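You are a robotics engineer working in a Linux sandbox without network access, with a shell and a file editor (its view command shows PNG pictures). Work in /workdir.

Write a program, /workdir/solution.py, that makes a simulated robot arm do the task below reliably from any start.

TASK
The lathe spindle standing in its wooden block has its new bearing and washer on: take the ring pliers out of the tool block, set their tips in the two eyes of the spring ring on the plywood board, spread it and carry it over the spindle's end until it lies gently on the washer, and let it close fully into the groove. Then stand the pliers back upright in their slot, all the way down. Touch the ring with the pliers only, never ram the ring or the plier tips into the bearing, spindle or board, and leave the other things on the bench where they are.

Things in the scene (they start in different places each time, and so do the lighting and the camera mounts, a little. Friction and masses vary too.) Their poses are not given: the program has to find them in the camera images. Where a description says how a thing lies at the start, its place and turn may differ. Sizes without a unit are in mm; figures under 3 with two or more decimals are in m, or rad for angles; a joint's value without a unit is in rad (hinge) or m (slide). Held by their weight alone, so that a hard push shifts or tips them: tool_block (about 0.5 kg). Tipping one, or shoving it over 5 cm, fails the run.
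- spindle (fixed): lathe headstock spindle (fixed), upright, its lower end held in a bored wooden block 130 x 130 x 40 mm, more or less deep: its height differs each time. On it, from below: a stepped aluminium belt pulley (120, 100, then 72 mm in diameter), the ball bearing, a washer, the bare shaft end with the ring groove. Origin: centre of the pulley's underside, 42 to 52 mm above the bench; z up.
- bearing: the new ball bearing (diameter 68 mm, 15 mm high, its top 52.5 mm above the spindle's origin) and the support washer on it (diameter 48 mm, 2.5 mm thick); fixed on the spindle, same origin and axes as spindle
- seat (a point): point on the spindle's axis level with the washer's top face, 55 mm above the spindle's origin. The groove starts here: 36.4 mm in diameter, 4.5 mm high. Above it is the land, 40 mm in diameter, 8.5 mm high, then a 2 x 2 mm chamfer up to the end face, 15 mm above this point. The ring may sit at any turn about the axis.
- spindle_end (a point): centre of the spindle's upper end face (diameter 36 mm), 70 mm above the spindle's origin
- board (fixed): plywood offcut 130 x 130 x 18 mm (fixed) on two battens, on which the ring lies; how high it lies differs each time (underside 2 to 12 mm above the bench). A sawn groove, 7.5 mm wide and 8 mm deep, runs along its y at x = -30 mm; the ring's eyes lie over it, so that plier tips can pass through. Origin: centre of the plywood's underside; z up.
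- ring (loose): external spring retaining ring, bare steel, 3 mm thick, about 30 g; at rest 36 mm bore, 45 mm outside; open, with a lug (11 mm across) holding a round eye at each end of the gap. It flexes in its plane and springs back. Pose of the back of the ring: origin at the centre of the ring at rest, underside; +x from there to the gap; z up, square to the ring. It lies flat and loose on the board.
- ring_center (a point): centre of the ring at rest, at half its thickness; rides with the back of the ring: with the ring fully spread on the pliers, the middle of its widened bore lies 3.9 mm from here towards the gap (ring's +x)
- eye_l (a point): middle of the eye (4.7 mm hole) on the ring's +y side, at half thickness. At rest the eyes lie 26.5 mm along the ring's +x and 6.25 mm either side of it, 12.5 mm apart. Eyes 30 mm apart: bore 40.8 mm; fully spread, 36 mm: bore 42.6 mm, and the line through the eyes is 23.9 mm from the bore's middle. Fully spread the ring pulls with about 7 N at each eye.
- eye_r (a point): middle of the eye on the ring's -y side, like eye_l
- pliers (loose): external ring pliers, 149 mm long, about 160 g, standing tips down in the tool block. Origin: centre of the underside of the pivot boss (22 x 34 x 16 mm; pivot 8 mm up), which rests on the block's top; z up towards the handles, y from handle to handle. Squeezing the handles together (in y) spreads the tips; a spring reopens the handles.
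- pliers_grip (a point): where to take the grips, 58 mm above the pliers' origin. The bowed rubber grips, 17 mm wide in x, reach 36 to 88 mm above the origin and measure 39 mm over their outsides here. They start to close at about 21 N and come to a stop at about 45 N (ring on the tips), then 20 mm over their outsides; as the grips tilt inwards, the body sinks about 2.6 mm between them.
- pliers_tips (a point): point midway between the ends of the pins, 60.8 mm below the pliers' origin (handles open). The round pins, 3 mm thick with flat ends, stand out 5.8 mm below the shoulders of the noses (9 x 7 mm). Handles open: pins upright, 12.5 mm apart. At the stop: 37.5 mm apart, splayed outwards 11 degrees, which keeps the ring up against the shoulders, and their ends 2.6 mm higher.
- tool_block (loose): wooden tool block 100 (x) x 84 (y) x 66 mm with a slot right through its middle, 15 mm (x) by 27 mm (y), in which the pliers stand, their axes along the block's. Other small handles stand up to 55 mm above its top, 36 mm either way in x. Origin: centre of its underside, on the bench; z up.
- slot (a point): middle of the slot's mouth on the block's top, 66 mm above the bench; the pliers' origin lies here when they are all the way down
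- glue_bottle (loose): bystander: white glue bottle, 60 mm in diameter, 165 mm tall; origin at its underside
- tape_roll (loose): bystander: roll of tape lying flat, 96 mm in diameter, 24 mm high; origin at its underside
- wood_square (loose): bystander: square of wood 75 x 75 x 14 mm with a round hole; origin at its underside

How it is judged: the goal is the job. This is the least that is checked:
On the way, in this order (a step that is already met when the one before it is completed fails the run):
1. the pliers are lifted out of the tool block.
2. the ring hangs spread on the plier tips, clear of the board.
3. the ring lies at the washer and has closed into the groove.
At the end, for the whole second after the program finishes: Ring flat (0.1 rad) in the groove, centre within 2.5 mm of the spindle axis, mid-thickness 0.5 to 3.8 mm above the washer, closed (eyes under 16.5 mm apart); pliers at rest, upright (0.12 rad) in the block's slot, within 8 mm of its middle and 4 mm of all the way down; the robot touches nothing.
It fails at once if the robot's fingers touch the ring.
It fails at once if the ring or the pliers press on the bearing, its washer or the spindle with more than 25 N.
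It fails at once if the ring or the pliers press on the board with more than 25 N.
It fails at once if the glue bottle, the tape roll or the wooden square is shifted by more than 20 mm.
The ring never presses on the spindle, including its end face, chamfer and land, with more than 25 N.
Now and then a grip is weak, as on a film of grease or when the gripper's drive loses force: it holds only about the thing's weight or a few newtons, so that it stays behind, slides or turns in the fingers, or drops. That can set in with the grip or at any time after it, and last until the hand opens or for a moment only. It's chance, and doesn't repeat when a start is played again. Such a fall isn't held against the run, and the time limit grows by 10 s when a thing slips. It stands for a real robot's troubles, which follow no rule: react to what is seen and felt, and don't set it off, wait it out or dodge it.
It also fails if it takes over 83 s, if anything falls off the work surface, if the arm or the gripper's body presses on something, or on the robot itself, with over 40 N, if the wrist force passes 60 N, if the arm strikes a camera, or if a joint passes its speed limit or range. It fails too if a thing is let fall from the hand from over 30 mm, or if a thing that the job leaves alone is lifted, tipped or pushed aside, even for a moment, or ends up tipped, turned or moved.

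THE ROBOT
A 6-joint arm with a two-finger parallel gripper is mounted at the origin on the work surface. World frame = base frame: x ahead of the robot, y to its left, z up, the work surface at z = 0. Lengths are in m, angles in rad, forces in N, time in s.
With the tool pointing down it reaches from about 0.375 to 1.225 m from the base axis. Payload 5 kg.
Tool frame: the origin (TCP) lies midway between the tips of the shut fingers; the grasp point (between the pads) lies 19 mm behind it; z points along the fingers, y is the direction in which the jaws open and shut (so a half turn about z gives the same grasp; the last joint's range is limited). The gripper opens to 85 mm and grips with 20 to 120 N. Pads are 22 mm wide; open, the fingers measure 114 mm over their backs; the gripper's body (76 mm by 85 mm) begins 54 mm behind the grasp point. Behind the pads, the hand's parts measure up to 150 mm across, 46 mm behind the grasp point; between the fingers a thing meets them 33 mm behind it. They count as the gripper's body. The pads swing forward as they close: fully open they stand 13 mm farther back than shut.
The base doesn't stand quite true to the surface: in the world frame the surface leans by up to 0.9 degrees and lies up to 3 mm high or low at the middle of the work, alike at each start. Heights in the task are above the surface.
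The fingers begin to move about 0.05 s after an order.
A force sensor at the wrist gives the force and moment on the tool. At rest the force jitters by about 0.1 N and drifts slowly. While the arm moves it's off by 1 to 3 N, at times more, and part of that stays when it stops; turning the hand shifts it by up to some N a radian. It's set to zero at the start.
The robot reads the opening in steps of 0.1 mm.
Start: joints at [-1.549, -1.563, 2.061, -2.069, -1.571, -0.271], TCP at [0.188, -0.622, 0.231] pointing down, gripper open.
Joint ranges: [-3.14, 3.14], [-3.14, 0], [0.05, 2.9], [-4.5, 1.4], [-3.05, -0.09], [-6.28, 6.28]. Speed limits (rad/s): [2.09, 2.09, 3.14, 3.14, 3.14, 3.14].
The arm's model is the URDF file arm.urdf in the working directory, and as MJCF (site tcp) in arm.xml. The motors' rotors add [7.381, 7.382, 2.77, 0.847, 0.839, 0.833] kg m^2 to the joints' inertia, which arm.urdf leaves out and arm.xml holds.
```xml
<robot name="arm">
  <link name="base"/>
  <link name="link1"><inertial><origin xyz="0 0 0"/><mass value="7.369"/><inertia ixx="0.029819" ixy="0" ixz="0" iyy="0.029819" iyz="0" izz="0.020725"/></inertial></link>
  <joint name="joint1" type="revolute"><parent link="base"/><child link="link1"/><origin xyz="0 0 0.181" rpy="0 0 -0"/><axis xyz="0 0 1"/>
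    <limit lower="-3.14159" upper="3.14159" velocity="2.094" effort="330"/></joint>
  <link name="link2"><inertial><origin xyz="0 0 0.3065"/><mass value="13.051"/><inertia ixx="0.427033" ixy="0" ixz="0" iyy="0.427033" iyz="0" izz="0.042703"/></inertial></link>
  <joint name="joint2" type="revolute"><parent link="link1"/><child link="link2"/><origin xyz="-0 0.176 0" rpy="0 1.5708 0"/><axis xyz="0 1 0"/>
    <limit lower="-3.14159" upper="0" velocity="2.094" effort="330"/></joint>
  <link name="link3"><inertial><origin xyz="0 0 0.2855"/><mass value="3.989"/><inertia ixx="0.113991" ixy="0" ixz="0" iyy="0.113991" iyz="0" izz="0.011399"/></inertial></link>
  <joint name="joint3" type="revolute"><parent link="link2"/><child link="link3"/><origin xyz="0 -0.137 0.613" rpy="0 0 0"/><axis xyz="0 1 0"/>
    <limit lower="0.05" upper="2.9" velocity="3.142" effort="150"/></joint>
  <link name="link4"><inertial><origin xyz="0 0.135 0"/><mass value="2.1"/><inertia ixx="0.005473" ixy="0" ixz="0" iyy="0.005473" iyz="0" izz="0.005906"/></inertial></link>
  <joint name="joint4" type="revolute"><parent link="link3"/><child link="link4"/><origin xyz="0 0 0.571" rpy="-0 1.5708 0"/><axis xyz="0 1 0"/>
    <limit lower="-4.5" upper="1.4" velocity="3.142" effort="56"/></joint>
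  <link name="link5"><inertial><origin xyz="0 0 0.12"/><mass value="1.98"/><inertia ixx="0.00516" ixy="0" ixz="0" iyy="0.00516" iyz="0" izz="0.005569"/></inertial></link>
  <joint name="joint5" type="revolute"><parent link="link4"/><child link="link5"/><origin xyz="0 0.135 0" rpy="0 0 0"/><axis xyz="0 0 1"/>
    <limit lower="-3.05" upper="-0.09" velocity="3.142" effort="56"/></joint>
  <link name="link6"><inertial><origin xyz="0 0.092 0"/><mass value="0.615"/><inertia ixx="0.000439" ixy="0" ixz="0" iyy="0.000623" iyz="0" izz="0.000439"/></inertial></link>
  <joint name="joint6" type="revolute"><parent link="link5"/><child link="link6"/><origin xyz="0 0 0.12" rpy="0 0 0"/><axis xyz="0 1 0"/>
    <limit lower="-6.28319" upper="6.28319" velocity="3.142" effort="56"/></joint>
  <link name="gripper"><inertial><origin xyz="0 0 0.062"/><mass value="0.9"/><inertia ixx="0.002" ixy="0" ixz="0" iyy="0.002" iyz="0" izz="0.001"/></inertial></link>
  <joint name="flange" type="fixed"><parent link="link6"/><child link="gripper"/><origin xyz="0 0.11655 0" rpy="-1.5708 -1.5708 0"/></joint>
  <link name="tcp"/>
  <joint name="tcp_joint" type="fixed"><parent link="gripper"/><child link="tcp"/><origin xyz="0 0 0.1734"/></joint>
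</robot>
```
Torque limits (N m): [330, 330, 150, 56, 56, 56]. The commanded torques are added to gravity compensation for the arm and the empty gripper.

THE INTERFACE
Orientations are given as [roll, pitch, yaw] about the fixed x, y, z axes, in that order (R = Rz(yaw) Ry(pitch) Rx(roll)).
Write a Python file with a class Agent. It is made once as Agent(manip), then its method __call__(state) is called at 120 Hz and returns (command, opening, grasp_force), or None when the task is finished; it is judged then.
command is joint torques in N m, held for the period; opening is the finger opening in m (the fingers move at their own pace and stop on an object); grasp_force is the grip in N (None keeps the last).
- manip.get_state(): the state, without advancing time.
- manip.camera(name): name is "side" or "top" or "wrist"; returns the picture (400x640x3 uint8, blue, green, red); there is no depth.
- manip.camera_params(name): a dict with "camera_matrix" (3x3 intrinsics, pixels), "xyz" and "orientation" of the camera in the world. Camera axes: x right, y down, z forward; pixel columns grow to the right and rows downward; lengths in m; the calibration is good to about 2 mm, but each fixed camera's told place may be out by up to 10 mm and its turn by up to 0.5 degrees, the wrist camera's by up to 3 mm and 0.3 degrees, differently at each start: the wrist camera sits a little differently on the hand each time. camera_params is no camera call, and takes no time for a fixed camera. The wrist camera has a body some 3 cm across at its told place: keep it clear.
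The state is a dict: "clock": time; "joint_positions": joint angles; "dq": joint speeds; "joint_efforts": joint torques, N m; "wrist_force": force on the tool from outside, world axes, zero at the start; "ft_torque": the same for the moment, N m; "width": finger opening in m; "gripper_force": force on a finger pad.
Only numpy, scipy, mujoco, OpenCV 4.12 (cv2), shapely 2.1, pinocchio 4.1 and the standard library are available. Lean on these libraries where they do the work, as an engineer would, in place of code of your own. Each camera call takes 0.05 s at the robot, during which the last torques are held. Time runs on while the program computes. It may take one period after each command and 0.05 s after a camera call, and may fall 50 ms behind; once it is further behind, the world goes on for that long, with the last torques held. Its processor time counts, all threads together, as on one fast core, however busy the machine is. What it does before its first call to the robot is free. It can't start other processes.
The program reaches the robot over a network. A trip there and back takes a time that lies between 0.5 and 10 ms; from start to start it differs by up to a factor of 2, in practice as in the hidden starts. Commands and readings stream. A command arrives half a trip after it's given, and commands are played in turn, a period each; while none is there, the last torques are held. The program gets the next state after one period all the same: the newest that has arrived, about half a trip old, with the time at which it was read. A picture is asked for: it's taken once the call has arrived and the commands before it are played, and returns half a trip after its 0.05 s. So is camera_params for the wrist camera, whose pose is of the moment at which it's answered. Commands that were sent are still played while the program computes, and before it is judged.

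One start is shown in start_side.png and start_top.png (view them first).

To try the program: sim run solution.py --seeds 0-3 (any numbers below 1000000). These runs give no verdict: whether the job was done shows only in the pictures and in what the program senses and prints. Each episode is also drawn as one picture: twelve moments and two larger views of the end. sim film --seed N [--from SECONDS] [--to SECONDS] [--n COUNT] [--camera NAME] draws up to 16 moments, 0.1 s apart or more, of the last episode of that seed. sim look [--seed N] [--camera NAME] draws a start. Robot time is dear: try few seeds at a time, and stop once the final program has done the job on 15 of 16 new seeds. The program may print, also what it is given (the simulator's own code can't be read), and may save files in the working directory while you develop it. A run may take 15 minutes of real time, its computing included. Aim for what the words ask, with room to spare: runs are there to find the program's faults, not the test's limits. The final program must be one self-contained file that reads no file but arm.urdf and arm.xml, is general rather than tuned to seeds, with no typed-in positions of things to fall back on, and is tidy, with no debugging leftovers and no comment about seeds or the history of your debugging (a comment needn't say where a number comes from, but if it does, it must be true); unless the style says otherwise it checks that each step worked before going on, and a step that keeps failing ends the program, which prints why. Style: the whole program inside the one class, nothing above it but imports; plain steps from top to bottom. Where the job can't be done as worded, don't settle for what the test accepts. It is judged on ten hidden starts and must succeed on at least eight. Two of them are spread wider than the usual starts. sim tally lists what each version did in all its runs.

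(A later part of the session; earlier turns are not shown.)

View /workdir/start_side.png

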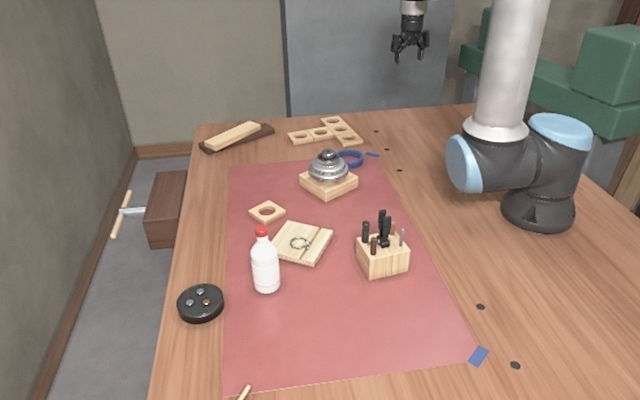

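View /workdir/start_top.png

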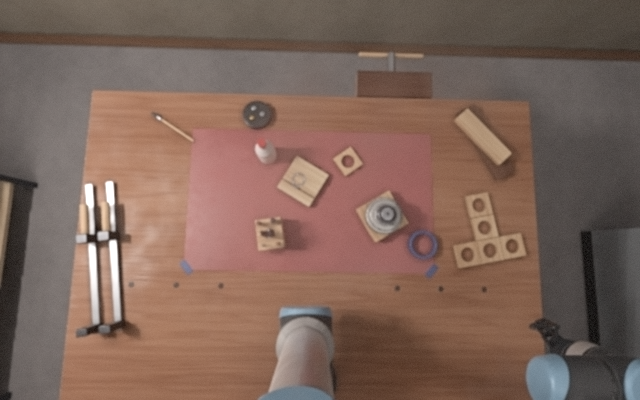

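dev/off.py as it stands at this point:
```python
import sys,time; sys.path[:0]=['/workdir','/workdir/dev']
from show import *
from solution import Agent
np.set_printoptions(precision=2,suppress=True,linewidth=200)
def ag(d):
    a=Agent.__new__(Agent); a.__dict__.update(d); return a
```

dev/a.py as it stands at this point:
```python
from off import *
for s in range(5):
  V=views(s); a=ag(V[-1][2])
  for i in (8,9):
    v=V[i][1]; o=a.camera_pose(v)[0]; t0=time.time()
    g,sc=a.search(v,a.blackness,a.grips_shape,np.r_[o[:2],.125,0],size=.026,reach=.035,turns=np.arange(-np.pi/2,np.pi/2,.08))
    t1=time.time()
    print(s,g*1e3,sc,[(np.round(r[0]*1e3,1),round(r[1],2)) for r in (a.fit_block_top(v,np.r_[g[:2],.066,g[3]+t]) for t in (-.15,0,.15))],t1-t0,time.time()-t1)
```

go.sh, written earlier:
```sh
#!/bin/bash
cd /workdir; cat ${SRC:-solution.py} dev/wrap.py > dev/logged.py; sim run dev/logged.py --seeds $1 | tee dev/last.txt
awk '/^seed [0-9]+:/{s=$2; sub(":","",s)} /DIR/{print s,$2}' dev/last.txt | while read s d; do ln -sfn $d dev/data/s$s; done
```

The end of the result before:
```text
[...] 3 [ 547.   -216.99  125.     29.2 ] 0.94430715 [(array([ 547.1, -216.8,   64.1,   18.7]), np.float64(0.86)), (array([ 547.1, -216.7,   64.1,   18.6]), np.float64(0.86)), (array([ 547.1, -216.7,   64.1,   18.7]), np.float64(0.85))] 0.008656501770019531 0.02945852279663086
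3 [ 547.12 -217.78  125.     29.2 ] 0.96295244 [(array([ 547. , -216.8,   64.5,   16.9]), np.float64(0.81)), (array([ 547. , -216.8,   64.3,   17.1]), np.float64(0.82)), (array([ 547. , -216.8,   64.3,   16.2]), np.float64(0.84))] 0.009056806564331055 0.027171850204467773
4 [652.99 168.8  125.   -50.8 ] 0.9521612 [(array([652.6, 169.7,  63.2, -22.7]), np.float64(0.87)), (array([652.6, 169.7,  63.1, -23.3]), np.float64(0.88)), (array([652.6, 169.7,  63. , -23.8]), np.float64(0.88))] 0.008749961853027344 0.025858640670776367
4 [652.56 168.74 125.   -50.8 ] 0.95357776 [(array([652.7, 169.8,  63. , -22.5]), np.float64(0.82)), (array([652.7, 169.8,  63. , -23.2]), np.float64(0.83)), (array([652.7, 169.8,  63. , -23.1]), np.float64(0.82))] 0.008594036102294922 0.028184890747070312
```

```bash
cd /workdir; dev/go.sh 5-10 | grep -v -e hole -e DIR -e pulley -e search -e ' top ' -e '^     \[' -e drawn
```

```text
seed 5: ran (44.22 s)
  peaks (forces smoothed over 0.04 s; joint_speed as a share of its limit): {'wrist_N': 4.06, 'joint_speed': 0.63}
  printed:
    8.2 cal [406.23 362.72 119.36] [-2.28 -2.27 -0.34] 30.74
    12.0 ring [ 519.26 -322.65   24.31 2400.  ] 833.64 [ 519.79 -322.46   25.06 2502.8 ] 913.71
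    13.2 block [ 578.   -72.   125.  -290.8] 918.71 [ 577.57  -72.59   64.45 -269.47] 883.33
    14.0 block [ 577.57  -72.59  125.   -269.47] 929.73 [ 577.55  -72.53   64.28 -270.59] 900.0
    16.1 grip 38.22 20411.62
    19.8 tips [ -0.44   0.14 100.8 ] 6.24 963.11 982.34
    20.9 contact 0.3 3469.69
    20.9 touch [ -0.44   0.14 101.77]
    21.5 tips [ -0.78   0.05 101.77] 6.25 963.17 982.82
    21.5 ring again [ 519.54 -322.96   25.06 2487.39] 914.89
    23.1 contact 0.28 5128.94
    23.1 in 5.72
    25.0 spread 16.9 58547.3 [ 499.17 -307.26  123.74]
    25.8 bore 2.71 [23.12  0.05 98.68] [23.56 -0.05 98.68] 958.91
    31.9 contact 0.29 3051.8
    31.9 washer 15.38
    32.2 washer 15.31
    34.4 closed 38.22 20112.58 [-1.9   1.46 -2.1 ]
    41.3 contact 0.28 7630.04
    41.3 down 61.55
seed 6: ran (42.59 s)
  peaks (forces smoothed over 0.04 s; joint_speed as a share of its limit): {'wrist_N': 3.98, 'joint_speed': 0.63}
  printed:
    7.7 cal [615.16 281.71 109.85] [-0.41 -1.34  2.86] 41.47
    10.8 ring [ 616.1  -270.34   26.89 2800.  ] 897.72 [ 616.04 -269.76   26.34 2872.88] 930.23
    12.1 block [495.   98.  125.  349.2] 946.15 [494.66  98.94  65.25 348.23] 891.67
    13.0 block [495.94  98.34 125.   388.23] 959.34 [494.69  98.98  64.72 349.45] 841.67
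    15.1 grip 38.22 20363.54
    18.9 tips [ -0.68   0.08 100.8 ] 6.12 948.49 972.91
    19.9 contact 0.29 2825.72
    19.9 touch [ -0.68   0.08 102.34]
    20.5 tips [ -1.2   -0.05 102.34] 6.16 951.14 971.83
    20.5 ring again [ 615.97 -269.82   26.34 2873.93] 953.07
    22.1 contact 0.27 5212.7
    22.1 in 5.73
    24.1 spread 16.9 58567.11 [ 591.56 -263.18  125.57]
    24.8 bore 2.69 [22.7  -0.05 99.23] [23.27 -0.12 99.23] 968.71
    30.5 contact 0.27 3253.21
    30.5 washer 15.98
    30.8 washer 15.92
    33.0 closed 38.22 20099.36 [-2.31  0.63 -2.1 ]
    39.7 contact 0.27 7133.99
    39.7 down 62.14
seed 7: ran (41.4 s)
  peaks (forces smoothed over 0.04 s; joint_speed as a share of its limit): {'wrist_N': 3.72, 'joint_speed': 0.63}
  printed:
    7.4 cal [638.58 139.27 114.73] [-0.42  0.59  1.3 ] 52.33
    10.3 ring [ 456.21   75.84   21.26 3600.  ] 872.52 [ 456.22   75.59   21.25 3570.1 ] 920.26
    11.7 block [ 566.  -125.   125.  -210.8] 939.28 [ 565.3  -124.47   64.33 -223.64] 866.67
    12.4 block [ 566.05 -125.66  125.   -183.64] 958.92 [ 565.33 -124.49   64.31 -223.11] 833.33
    14.6 grip 38.22 20366.58
    18.2 tips [ -0.54   0.51 100.8 ] 6.17 945.25 973.74
    19.3 contact 0.3 3194.78
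    19.3 touch [ -0.54   0.51 101.93]
    19.9 tips [ -0.92   0.38 101.93] 6.18 946.72 973.83
    19.9 ring again [ 456.26   75.01   21.25 3557.5 ] 917.28
    21.5 contact 0.26 6210.17
    21.5 in 5.74
    23.4 spread 16.9 58550.06 [432.71  65.03 120.18]
    24.2 bore 2.8 [22.98  0.38 98.93] [23.75  0.72 98.93] 957.08
    29.4 contact 0.27 2758.49
    29.4 washer 15.48
    29.7 washer 15.47
    31.9 closed 38.22 20110.48 [-2.2  -0.97 -2.18]
    38.5 contact 0.27 6554.92
    38.5 down 61.73
seed 8: ran (40.64 s)
  peaks (forces smoothed over 0.04 s; joint_speed as a share of its limit): {'wrist_N': 4.5, 'joint_speed': 0.7}
  printed:
    6.5 cal [ 488.15 -213.15  114.35] [0.24 0.83 1.44] 41.26
    9.1 ring [ 478.07  244.92   24.53 3000.  ] 904.93 [ 478.57  245.09   25.35 2982.33] 941.31
    10.4 block [ 641.   108.   125.  -210.8] 933.37 [ 640.18  108.91   64.15 -243.74] 891.67
    11.2 block [ 640.91  107.69  125.   -203.74] 943.21 [ 640.15  108.87   64.07 -243.61] 866.67
    13.3 grip 38.22 20447.97
    16.8 tips [ -0.32   0.32 100.8 ] 6.2 963.39 977.32
    17.9 contact 0.32 3315.29
    17.9 touch [ -0.32   0.32 102.37]
    18.5 tips [ -0.84   0.15 102.37] 6.22 964.54 979.34
    18.5 ring again [ 478.56  244.81   25.35 2979.77] 931.05
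    20.1 contact 0.33 5732.4
    20.1 in 5.76
    22.0 spread 16.9 58564.99 [453.26 249.09 124.6 ]
    22.8 bore 2.68 [23.06  0.15 99.25] [23.69  0.15 99.25] 958.56
    28.4 contact 0.25 3091.33
    28.4 washer 15.41
    28.7 washer 15.35
    30.9 closed 38.22 20120.43 [-2.37  0.39 -2.07]
    37.8 contact 0.32 5779.0
    37.8 down 62.1
seed 9: ran (42.23 s)
  peaks (forces smoothed over 0.04 s; joint_speed as a share of its limit): {'wrist_N': 4.31, 'joint_speed': 0.63}
  printed:
    7.8 cal [526.39 257.62 113.07] [ 0.11 -2.7   1.92] 38.04
    10.5 ring [ 634.  -26.   28. 3800.] 822.79 [ 634.28  -26.13   28.53 3739.69] 910.53
    11.9 block [ 652.  -301.   125.  -370.8] 925.98 [ 650.47 -299.54   62.56 -436.36] 916.67
    12.8 block [ 651.38 -299.96  125.   -436.36] 949.19 [ 650.52 -299.57   62.71 -436.67] 883.33
    14.9 grip 38.22 20435.18
    18.6 tips [ -0.81   0.41 100.8 ] 6.17 957.59 975.3
    19.8 contact 0.27 3111.7
    19.8 touch [ -0.81   0.41 100.9 ]
    20.4 tips [ -0.8    0.43 100.9 ] 6.17 957.43 976.27
    20.4 ring again [ 634.26  -26.33   28.53 3732.51] 906.49
    22.0 contact 0.29 5768.4
    22.0 in 5.71
    23.9 spread 17.03 58538.35 [612.68 -40.3  126.47]
    24.7 bore 2.84 [23.1   0.43 97.94] [23.98  0.81 97.94] 962.31
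    30.0 contact 0.27 3225.07
    30.0 washer 15.48
    30.3 washer 15.43
    32.5 closed 38.22 20113.29 [-1.99 -1.34 -2.17]
    39.3 contact 0.31 5759.32
    39.3 down 60.69
seed 10: ran (42.47 s)
  peaks (forces smoothed over 0.04 s; joint_speed as a share of its limit): {'wrist_N': 4.44, 'joint_speed': 0.64}
  printed:
    7.9 cal [528.46 294.14 118.96] [ 0.85  0.1  -0.61] 91.25
    10.9 ring [ 589.08 -139.11   26.3  3600.  ] 870.15 [ 589.02 -139.25   27.22 3598.68] 921.05
    12.3 block [ 558.  -348.   125.  -130.8] 943.26 [ 557.67 -347.45   64.43 -162.84] 900.0
    13.0 block [ 557.51 -348.44  125.   -122.84] 954.26 [ 557.68 -347.4    64.32 -162.55] 883.33
    15.1 grip 38.22 20376.21
    18.5 tips [ -0.92   0.31 100.8 ] 6.08 944.9 972.05
    19.7 contact 0.29 3383.04
    19.7 touch [ -0.92   0.31 101.75]
    20.2 tips [ -1.21   0.2  101.75] 6.11 948.12 972.5
    20.2 ring again [ 589.17 -139.17   27.22 3597.24] 924.2
    21.9 contact 0.28 5856.5
    21.9 in 5.72
    23.8 spread 16.9 58548.42 [ 566.37 -150.12  125.95]
    24.5 bore 2.78 [22.69  0.2  98.73] [23.56  0.56 98.73] 965.3
    30.0 contact 0.25 3027.94
    30.0 washer 15.08
    30.3 washer 15.07
    32.5 closed 38.22 20115.25 [-2.16 -1.06 -2.13]
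    39.6 contact 0.25 7151.72
    39.6 down 61.58
6 run
```

```bash
cd /workdir; cat > dev/a.py <<'E'
from off import *
from scipy.spatial.transform import Rotation
def outline(splay):
    # pliers frame, mm: x to the camera, y, z towards the tips, origin at the grip
    edges=[((11,-16,58),(11,-11,58),(1,0,0)),((11,13,58),(11,16,58),(1,0,0)),((10,-17,42),(-2,-17,42),(0,-1,0)),((11,-17,55),(11,-17,45),(0,-1,0)),((9,17,58),(-6,17,58),(0,1,0))]
    P=[];N=[]
    for a,b,n in edges: P.append(np.linspace(a,b,4)); N.append(np.tile(n,(4,1)))
    for side in(-1,1):
        y=6.25*side; turn=Rotation.from_euler('x',-side*splay)
        for a,b,n in [((4.5,y-2,113),(4.5,y+2,113),(1,0,0)),((4.5,y-3.5,110),(4.5,y-3.5,97),(0,-1,0)),((3.5,y+3.5,113),(-2,y+3.5,113),(0,1,0))]:
            P.append(turn.apply(np.linspace(a,b,4)-[0,0,50])+[0,0,50]); N.append(turn.apply(np.tile(n,(4,1))))
    return np.vstack(P)/1000,np.vstack(N)
def pose(a,v,splay=0):
    P,N=outline(splay); hv=dict(lens=v['lens'],hand=(np.zeros(3),np.eye(3)))
    red=np.log(v['image'][...,2].astype(np.float32)+20)
    best=np.zeros(3)
    for span,n,gap in [((.024,.3,.045),(13,51,7),.0014),((.006,.025,.015),(13,11,7),.0008),((.0015,.006,.004),(7,7,5),.0008)]:
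        g=best+np.stack(np.meshgrid(*[np.linspace(-s,s,k) for s,k in zip(span,n)]),-1).reshape(-1,3)
        R=Rotation.from_rotvec(np.c_[g[:,2],g[:,1],0*g[:,0]]).as_matrix()
        pts=np.r_[P+gap*N,P-gap*N]@R.transpose(0,2,1); pts[...,2]+=g[:,:1]-.018
        s=cv2.remap(red,a.project(hv,pts).astype(np.float32),None,cv2.INTER_LINEAR)
        sc=np.tanh((s[:,:len(P)]-s[:,len(P):])/.5).mean(1); k=sc.argmax(); best=g[k]
    return best,sc[k],R[k]@[0,0,.1188]+[0,0,best[0]-.018],a.project(hv,(pts[k][:len(P)]+pts[k][len(P):])/2)
ims=[]
for s in range(5,11):
  V=views(s); a=ag(V[-1][2]); print(s,a.tips*1e3)
  for i in (10,11,12,16,17,21,22):
    t,v,_=V[i]; t0=time.time(); b,sc,tips,uv=pose(a,v,.19 if i in(16,17) else 0); print('  ',i,b*1e3,round(sc,2),tips*1e3,round(time.time()-t0,3))
    if s<9 and i in (10,11,17,21,22):
        im=cv2.resize(v['image'][170:260,245:335],None,fx=4,fy=4,interpolation=cv2.INTER_CUBIC)
        for p in uv: cv2.circle(im,((p-[245,170]+.5)*4).astype(int),1,(0,255,0),-1)
        ims.append(im)
sheet(ims,5)
E
python3 dev/a.py
```

View /workdir/pics/m.png

```text
5 [ -0.78   0.05 101.77]
   10 [  1. -15.   0.] 0.59 [ -1.78   0.   101.79] 0.051
   11 [  0.5 -12.    0. ] 0.48 [ -1.43   0.   101.29] 0.035
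   12 [  0.5 -14.    0. ] 0.6 [ -1.66   0.   101.29] 0.024
   16 [  7. -18. -12.] 0.4 [ -2.14   1.43 107.77] 0.023
   17 [ 12.5 -86.   12. ] 0.37 [-10.2   -1.42 112.85] 0.021
   21 [  0.5 -13.   -2. ] 0.45 [ -1.54   0.24 101.29] 0.022
   22 [  1. -16.   0.] 0.59 [ -1.9    0.   101.78] 0.022
6 [ -1.2   -0.05 102.34]
   10 [  0. -12.   0.] 0.57 [ -1.43   0.   100.79] 0.029
   11 [ 0. -9. -3.] 0.53 [ -1.07   0.36 100.79] 0.027
   12 [ -0.5 -10.   -2. ] 0.59 [ -1.19   0.24 100.29] 0.028
   16 [  6.5 -16.  -12. ] 0.38 [ -1.9    1.43 107.28] 0.028
   17 [  6. -13.  -7.] 0.45 [ -1.54   0.83 106.79] 0.027
   21 [  3.5 -43.    5. ] 0.57 [ -5.11  -0.59 104.19] 0.028
   22 [  0. -10.   0.] 0.57 [ -1.19   0.   100.79] 0.028
7 [ -0.92   0.38 101.93]
   10 [  1. -20.  -2.] 0.57 [ -2.38   0.24 101.78] 0.027
   11 [  7. -65.   9.] 0.46 [ -7.72  -1.07 107.54] 0.027
   12 [  0. -11.  -3.] 0.55 [ -1.31   0.36 100.79] 0.029
   16 [  7. -18. -18.] 0.43 [ -2.14   2.14 107.76] 0.031
   17 [  9. -24. -17.] 0.41 [ -2.85   2.02 109.75] 0.027
   21 [ -0.5 -12.   -5. ] 0.55 [ -1.43   0.59 100.29] 0.026
   22 [  0.5 -16.   -2. ] 0.58 [ -1.9    0.24 101.28] 0.027
8 [ -0.84   0.15 102.37]
   10 [ -0.5 -10.   -2. ] 0.61 [ -1.19   0.24 100.29] 0.029
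   11 [  1. -13.  -2.] 0.53 [ -1.54   0.24 101.79] 0.025
   12 [  0.5 -10.   -2. ] 0.6 [ -1.19   0.24 101.29] 0.025
   16 [  5.5 -10.  -15. ] 0.39 [ -1.19   1.78 106.28] 0.025
   17 [  5.5 -10.    0. ] 0.37 [ -1.19   0.   106.29] 0.022
   21 [  0.5 -10.   -2. ] 0.56 [ -1.19   0.24 101.29] 0.021
   22 [  2. -19.   0.] 0.59 [ -2.26   0.   102.78] 0.023
9 [ -0.8    0.43 100.9 ]
   10 [  0.5 -16.   -3. ] 0.55 [ -1.9    0.36 101.28] 0.022
   11 [  3. -43.   4.] 0.45 [ -5.11  -0.48 103.69] 0.021
   12 [-1.5 -7.  -5. ] 0.49 [-0.83  0.59 99.3 ] 0.023
   16 [  5. -12. -13.] 0.37 [ -1.43   1.54 105.78] 0.022
   17 [  10.5 -111.    15. ] 0.29 [-13.16  -1.78 110.56] 0.022
   21 [  18.5 -287.    19. ] 0.31 [-33.63  -2.23 114.42] 0.024
   22 [ -0.5 -14.   -3. ] 0.55 [ -1.66   0.36 100.29] 0.024
10 [ -1.21   0.2  101.75]
   10 [ -1. -12.  -3.] 0.56 [-1.43  0.36 99.79] 0.027
   11 [  4. -55.   5.] 0.45 [ -6.53  -0.59 104.62] 0.023
   12 [-2.5 -4.  -3. ] 0.53 [-0.48  0.36 98.3 ] 0.025
   16 [  6.5 -17.  -18. ] 0.44 [ -2.02   2.14 107.26] 0.026
   17 [  7. -19. -17.] 0.36 [ -2.26   2.02 107.76] 0.022
   21 [  0. -12.  -5.] 0.52 [ -1.43   0.59 100.79] 0.021
   22 [ -0.5 -13.   -2. ] 0.55 [ -1.54   0.24 100.29] 0.023
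```

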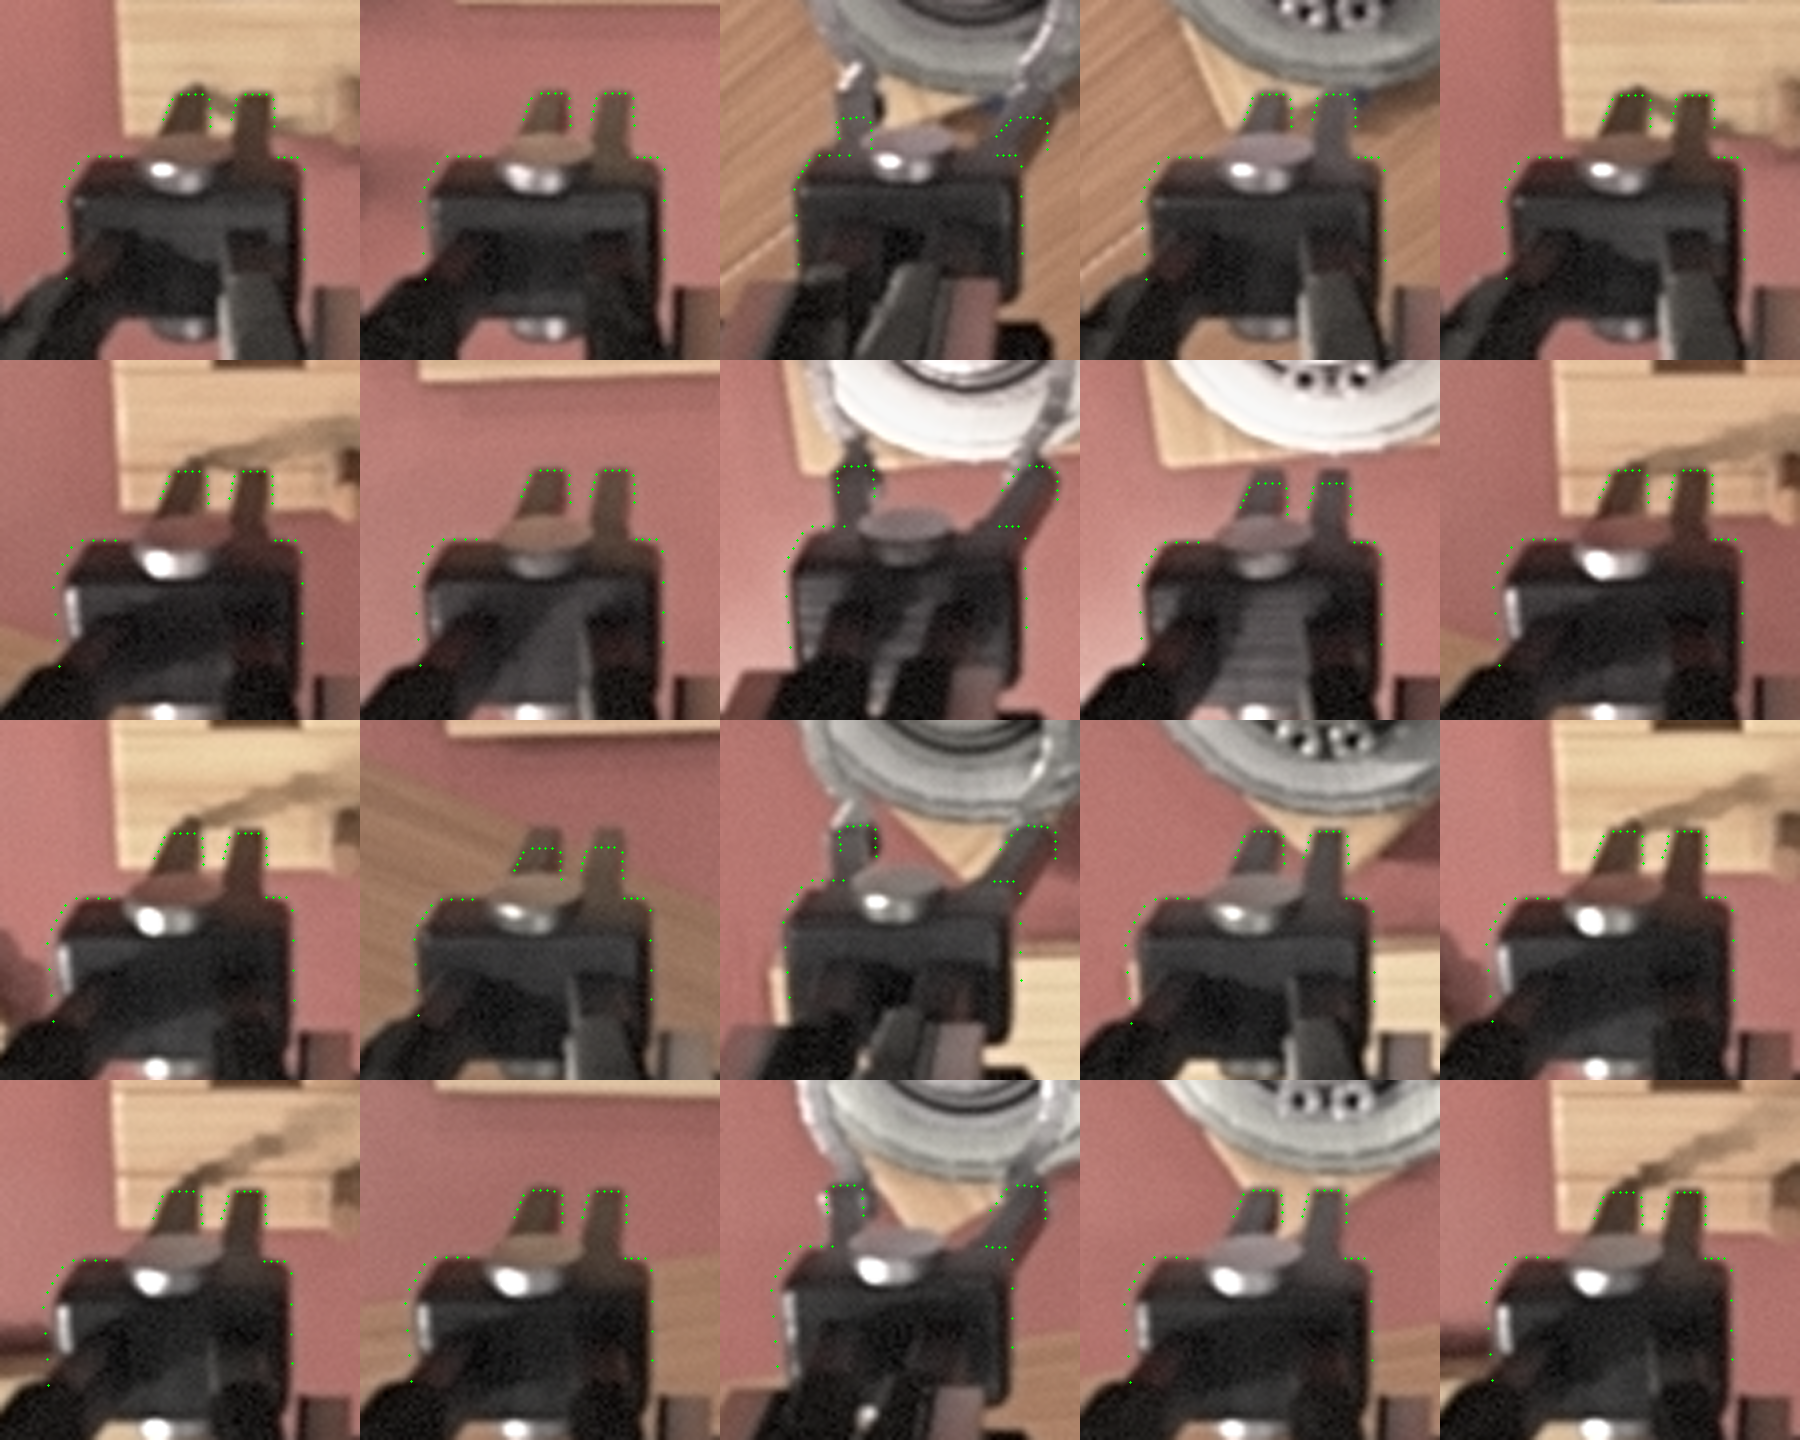

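```bash
cd /workdir; python3 - <<'E'
s=open('dev/a.py').read()
s=s[:s.index('ims=[]')]
s=s.replace("def outline(splay):","B=[16,11]\ndef outline(splay):\n    w,f=B")
s=s.replace("[((11,-16,58),(11,-11,58),(1,0,0)),((11,13,58),(11,16,58),(1,0,0)),((10,-17,42),(-2,-17,42),(0,-1,0)),((11,-17,55),(11,-17,45),(0,-1,0)),((9,17,58),(-6,17,58),(0,1,0))]","[((f,-14.5,58),(f,-11,58),(1,0,0)),((f,12,58),(f,14.5,58),(1,0,0)),((9,-w,42),(-1,-w,42),(0,-1,0)),((f,-w,55),(f,-w,45),(0,-1,0)),((8,w,58),(-6,w,58),(0,1,0))]")
s=s.replace("red=np.log(v['image'][...,2].astype(np.float32)+20)","L=np.log(v['image'].astype(np.float32)+20); red=2*L[...,2]-L[...,1]")
open('dev/inh.py','w').write(s)
E
cat > dev/a.py <<'E'
from inh import *
for w in (15.5,16,16.5):
  for f in (10.5,11):
    B[:]=w,f; out={}
    for s in range(5,11):
      V=views(s); a=ag(V[-1][2])
      for i in (10,11,12,16,17,21,22):
        t,v,_=V[i]; b,sc,tips,uv=pose(a,v,.19 if i in(16,17) else 0); out.setdefault(i,[]).append(np.r_[tips*1e3-[a.tips[0]*1e3+.33,a.tips[1]*1e3,a.tips[2]*1e3-1],sc])
    print(w,f)
    for i,o in out.items(): print('   ',i,np.median(o,0),np.ptp(o,0))
for s in (0,2,3,4,5,6,7,8,9,10):
    L=log(s); i=np.where(L[:,14]>15)[0]; S=L[i[0]+10:i[-1]-10]; print(s,S[:,14].min(),S[:,13].max())
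E
python3 dev/a.py
```

```text
15.5 10.5
    10 [-0.55  0.17 -0.04  0.62] [3.22 0.78 7.33 0.09]
    11 [-0.4   0.21 -0.32  0.59] [1.   0.45 1.99 0.09]
    12 [-0.72  0.07  0.41  0.67] [0.91 0.45 2.02 0.12]
    16 [1.08 1.55 0.4  0.49] [1.26 2.23 2.08 0.07]
    17 [ 1.68  1.85 -0.02  0.49] [3.98 2.94 5.5  0.2 ]
    21 [-0.5   0.07 -0.31  0.67] [3.03 0.83 3.32 0.35]
    22 [-0.43  0.17 -0.54  0.63] [3.22 0.78 6.92 0.1 ]
15.5 11
    10 [ 0.37  0.43 -3.09  0.62] [0.78 0.33 1.47 0.09]
    11 [ 0.25  0.51 -2.34  0.6 ] [1.15 0.57 1.99 0.08]
    12 [ 0.13  0.45 -2.28  0.66] [1.24 0.45 2.4  0.12]
    16 [0.93 1.5  0.41 0.49] [1.14 1.88 2.08 0.06]
    17 [ 1.29  1.96 -0.31  0.49] [1.   1.67 1.89 0.19]
    21 [ 0.06  0.49 -2.25  0.66] [3.39 0.94 4.32 0.33]
    22 [ 0.24  0.37 -3.02  0.62] [1.47 0.59 3.44 0.09]
16 10.5
    10 [-0.4   0.07 -0.57  0.63] [1.03 0.54 1.98 0.08]
    11 [-0.58  0.21  0.17  0.6 ] [1.01 0.45 1.81 0.09]
    12 [-1.   -0.04  1.12  0.68] [1.03 0.55 1.98 0.12]
    16 [0.56 1.44 1.63 0.49] [1.02 2.05 2.08 0.06]
    17 [0.44 1.71 1.93 0.49] [1.6  2.23 3.43 0.19]
    21 [-0.65  0.19 -0.06  0.67] [3.15 1.06 3.81 0.33]
    22 [-0.52  0.07 -0.59  0.63] [1.03 0.47 2.35 0.09]
16 11
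    10 [ 0.02  0.33 -2.05  0.62] [1.02 0.47 1.97 0.08]
    11 [-0.11  0.43 -1.32  0.59] [1.   0.45 1.82 0.09]
    12 [-0.34  0.31 -1.02  0.66] [1.12 0.47 2.32 0.12]
    16 [0.67 1.62 1.46 0.48] [0.77 1.66 1.43 0.06]
    17 [0.8  1.8  0.99 0.48] [1.37 2.23 3.42 0.19]
    21 [-0.53  0.21 -1.26  0.66] [3.15 0.71 3.81 0.3 ]
    22 [-0.05  0.31 -2.05  0.62] [1.14 0.47 2.47 0.08]
16.5 10.5
    10 [-0.82 -0.    0.65  0.62] [1.12 0.54 2.09 0.08]
    11 [-1.17  0.09  1.4   0.58] [1.12 0.47 2.31 0.08]
    12 [-1.06  0.03  1.41  0.66] [1.48 0.47 2.8  0.12]
    16 [-0.1   1.44  3.46  0.47] [1.   1.42 1.92 0.07]
    17 [-0.28  0.7   3.87  0.47] [9.92 3.   3.15 0.18]
    21 [-1.42  0.07  1.48  0.66] [2.91 0.83 3.41 0.3 ]
    22 [-0.82  0.01  0.41  0.62] [1.03 0.47 1.98 0.08]
16.5 11
    10 [-0.34  0.2  -1.07  0.6 ] [1.6  0.66 2.81 0.07]
    11 [-0.65  0.21 -0.51  0.56] [1.35 0.24 1.95 0.08]
    12 [-0.55  0.21 -0.54  0.64] [1.12 0.24 1.81 0.11]
    16 [0.14 1.61 2.74 0.46] [0.88 1.42 2.42 0.06]
    17 [-0.28  0.7   3.91  0.46] [10.28  3.    2.53  0.18]
    21 [-1.12  0.25 -0.02  0.64] [5.88 1.66 6.18 0.27]
    22 [-0.34  0.21 -0.86  0.6 ] [1.12 0.47 1.99 0.07]
0 19.762294145766646 0.038349999999999995
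2 19.449214342748746 0.038349999999999995
3 19.49695094372146 0.038349999999999995
4 19.614280342357233 0.038349999999999995
5 19.42154106334783 0.038349999999999995
6 19.43510076147504 0.038349999999999995
7 19.48797825956717 0.038349999999999995
8 19.36087475856766 0.038349999999999995
9 19.660117003368214 0.038349999999999995
10 19.496626211330295 0.038349999999999995
```

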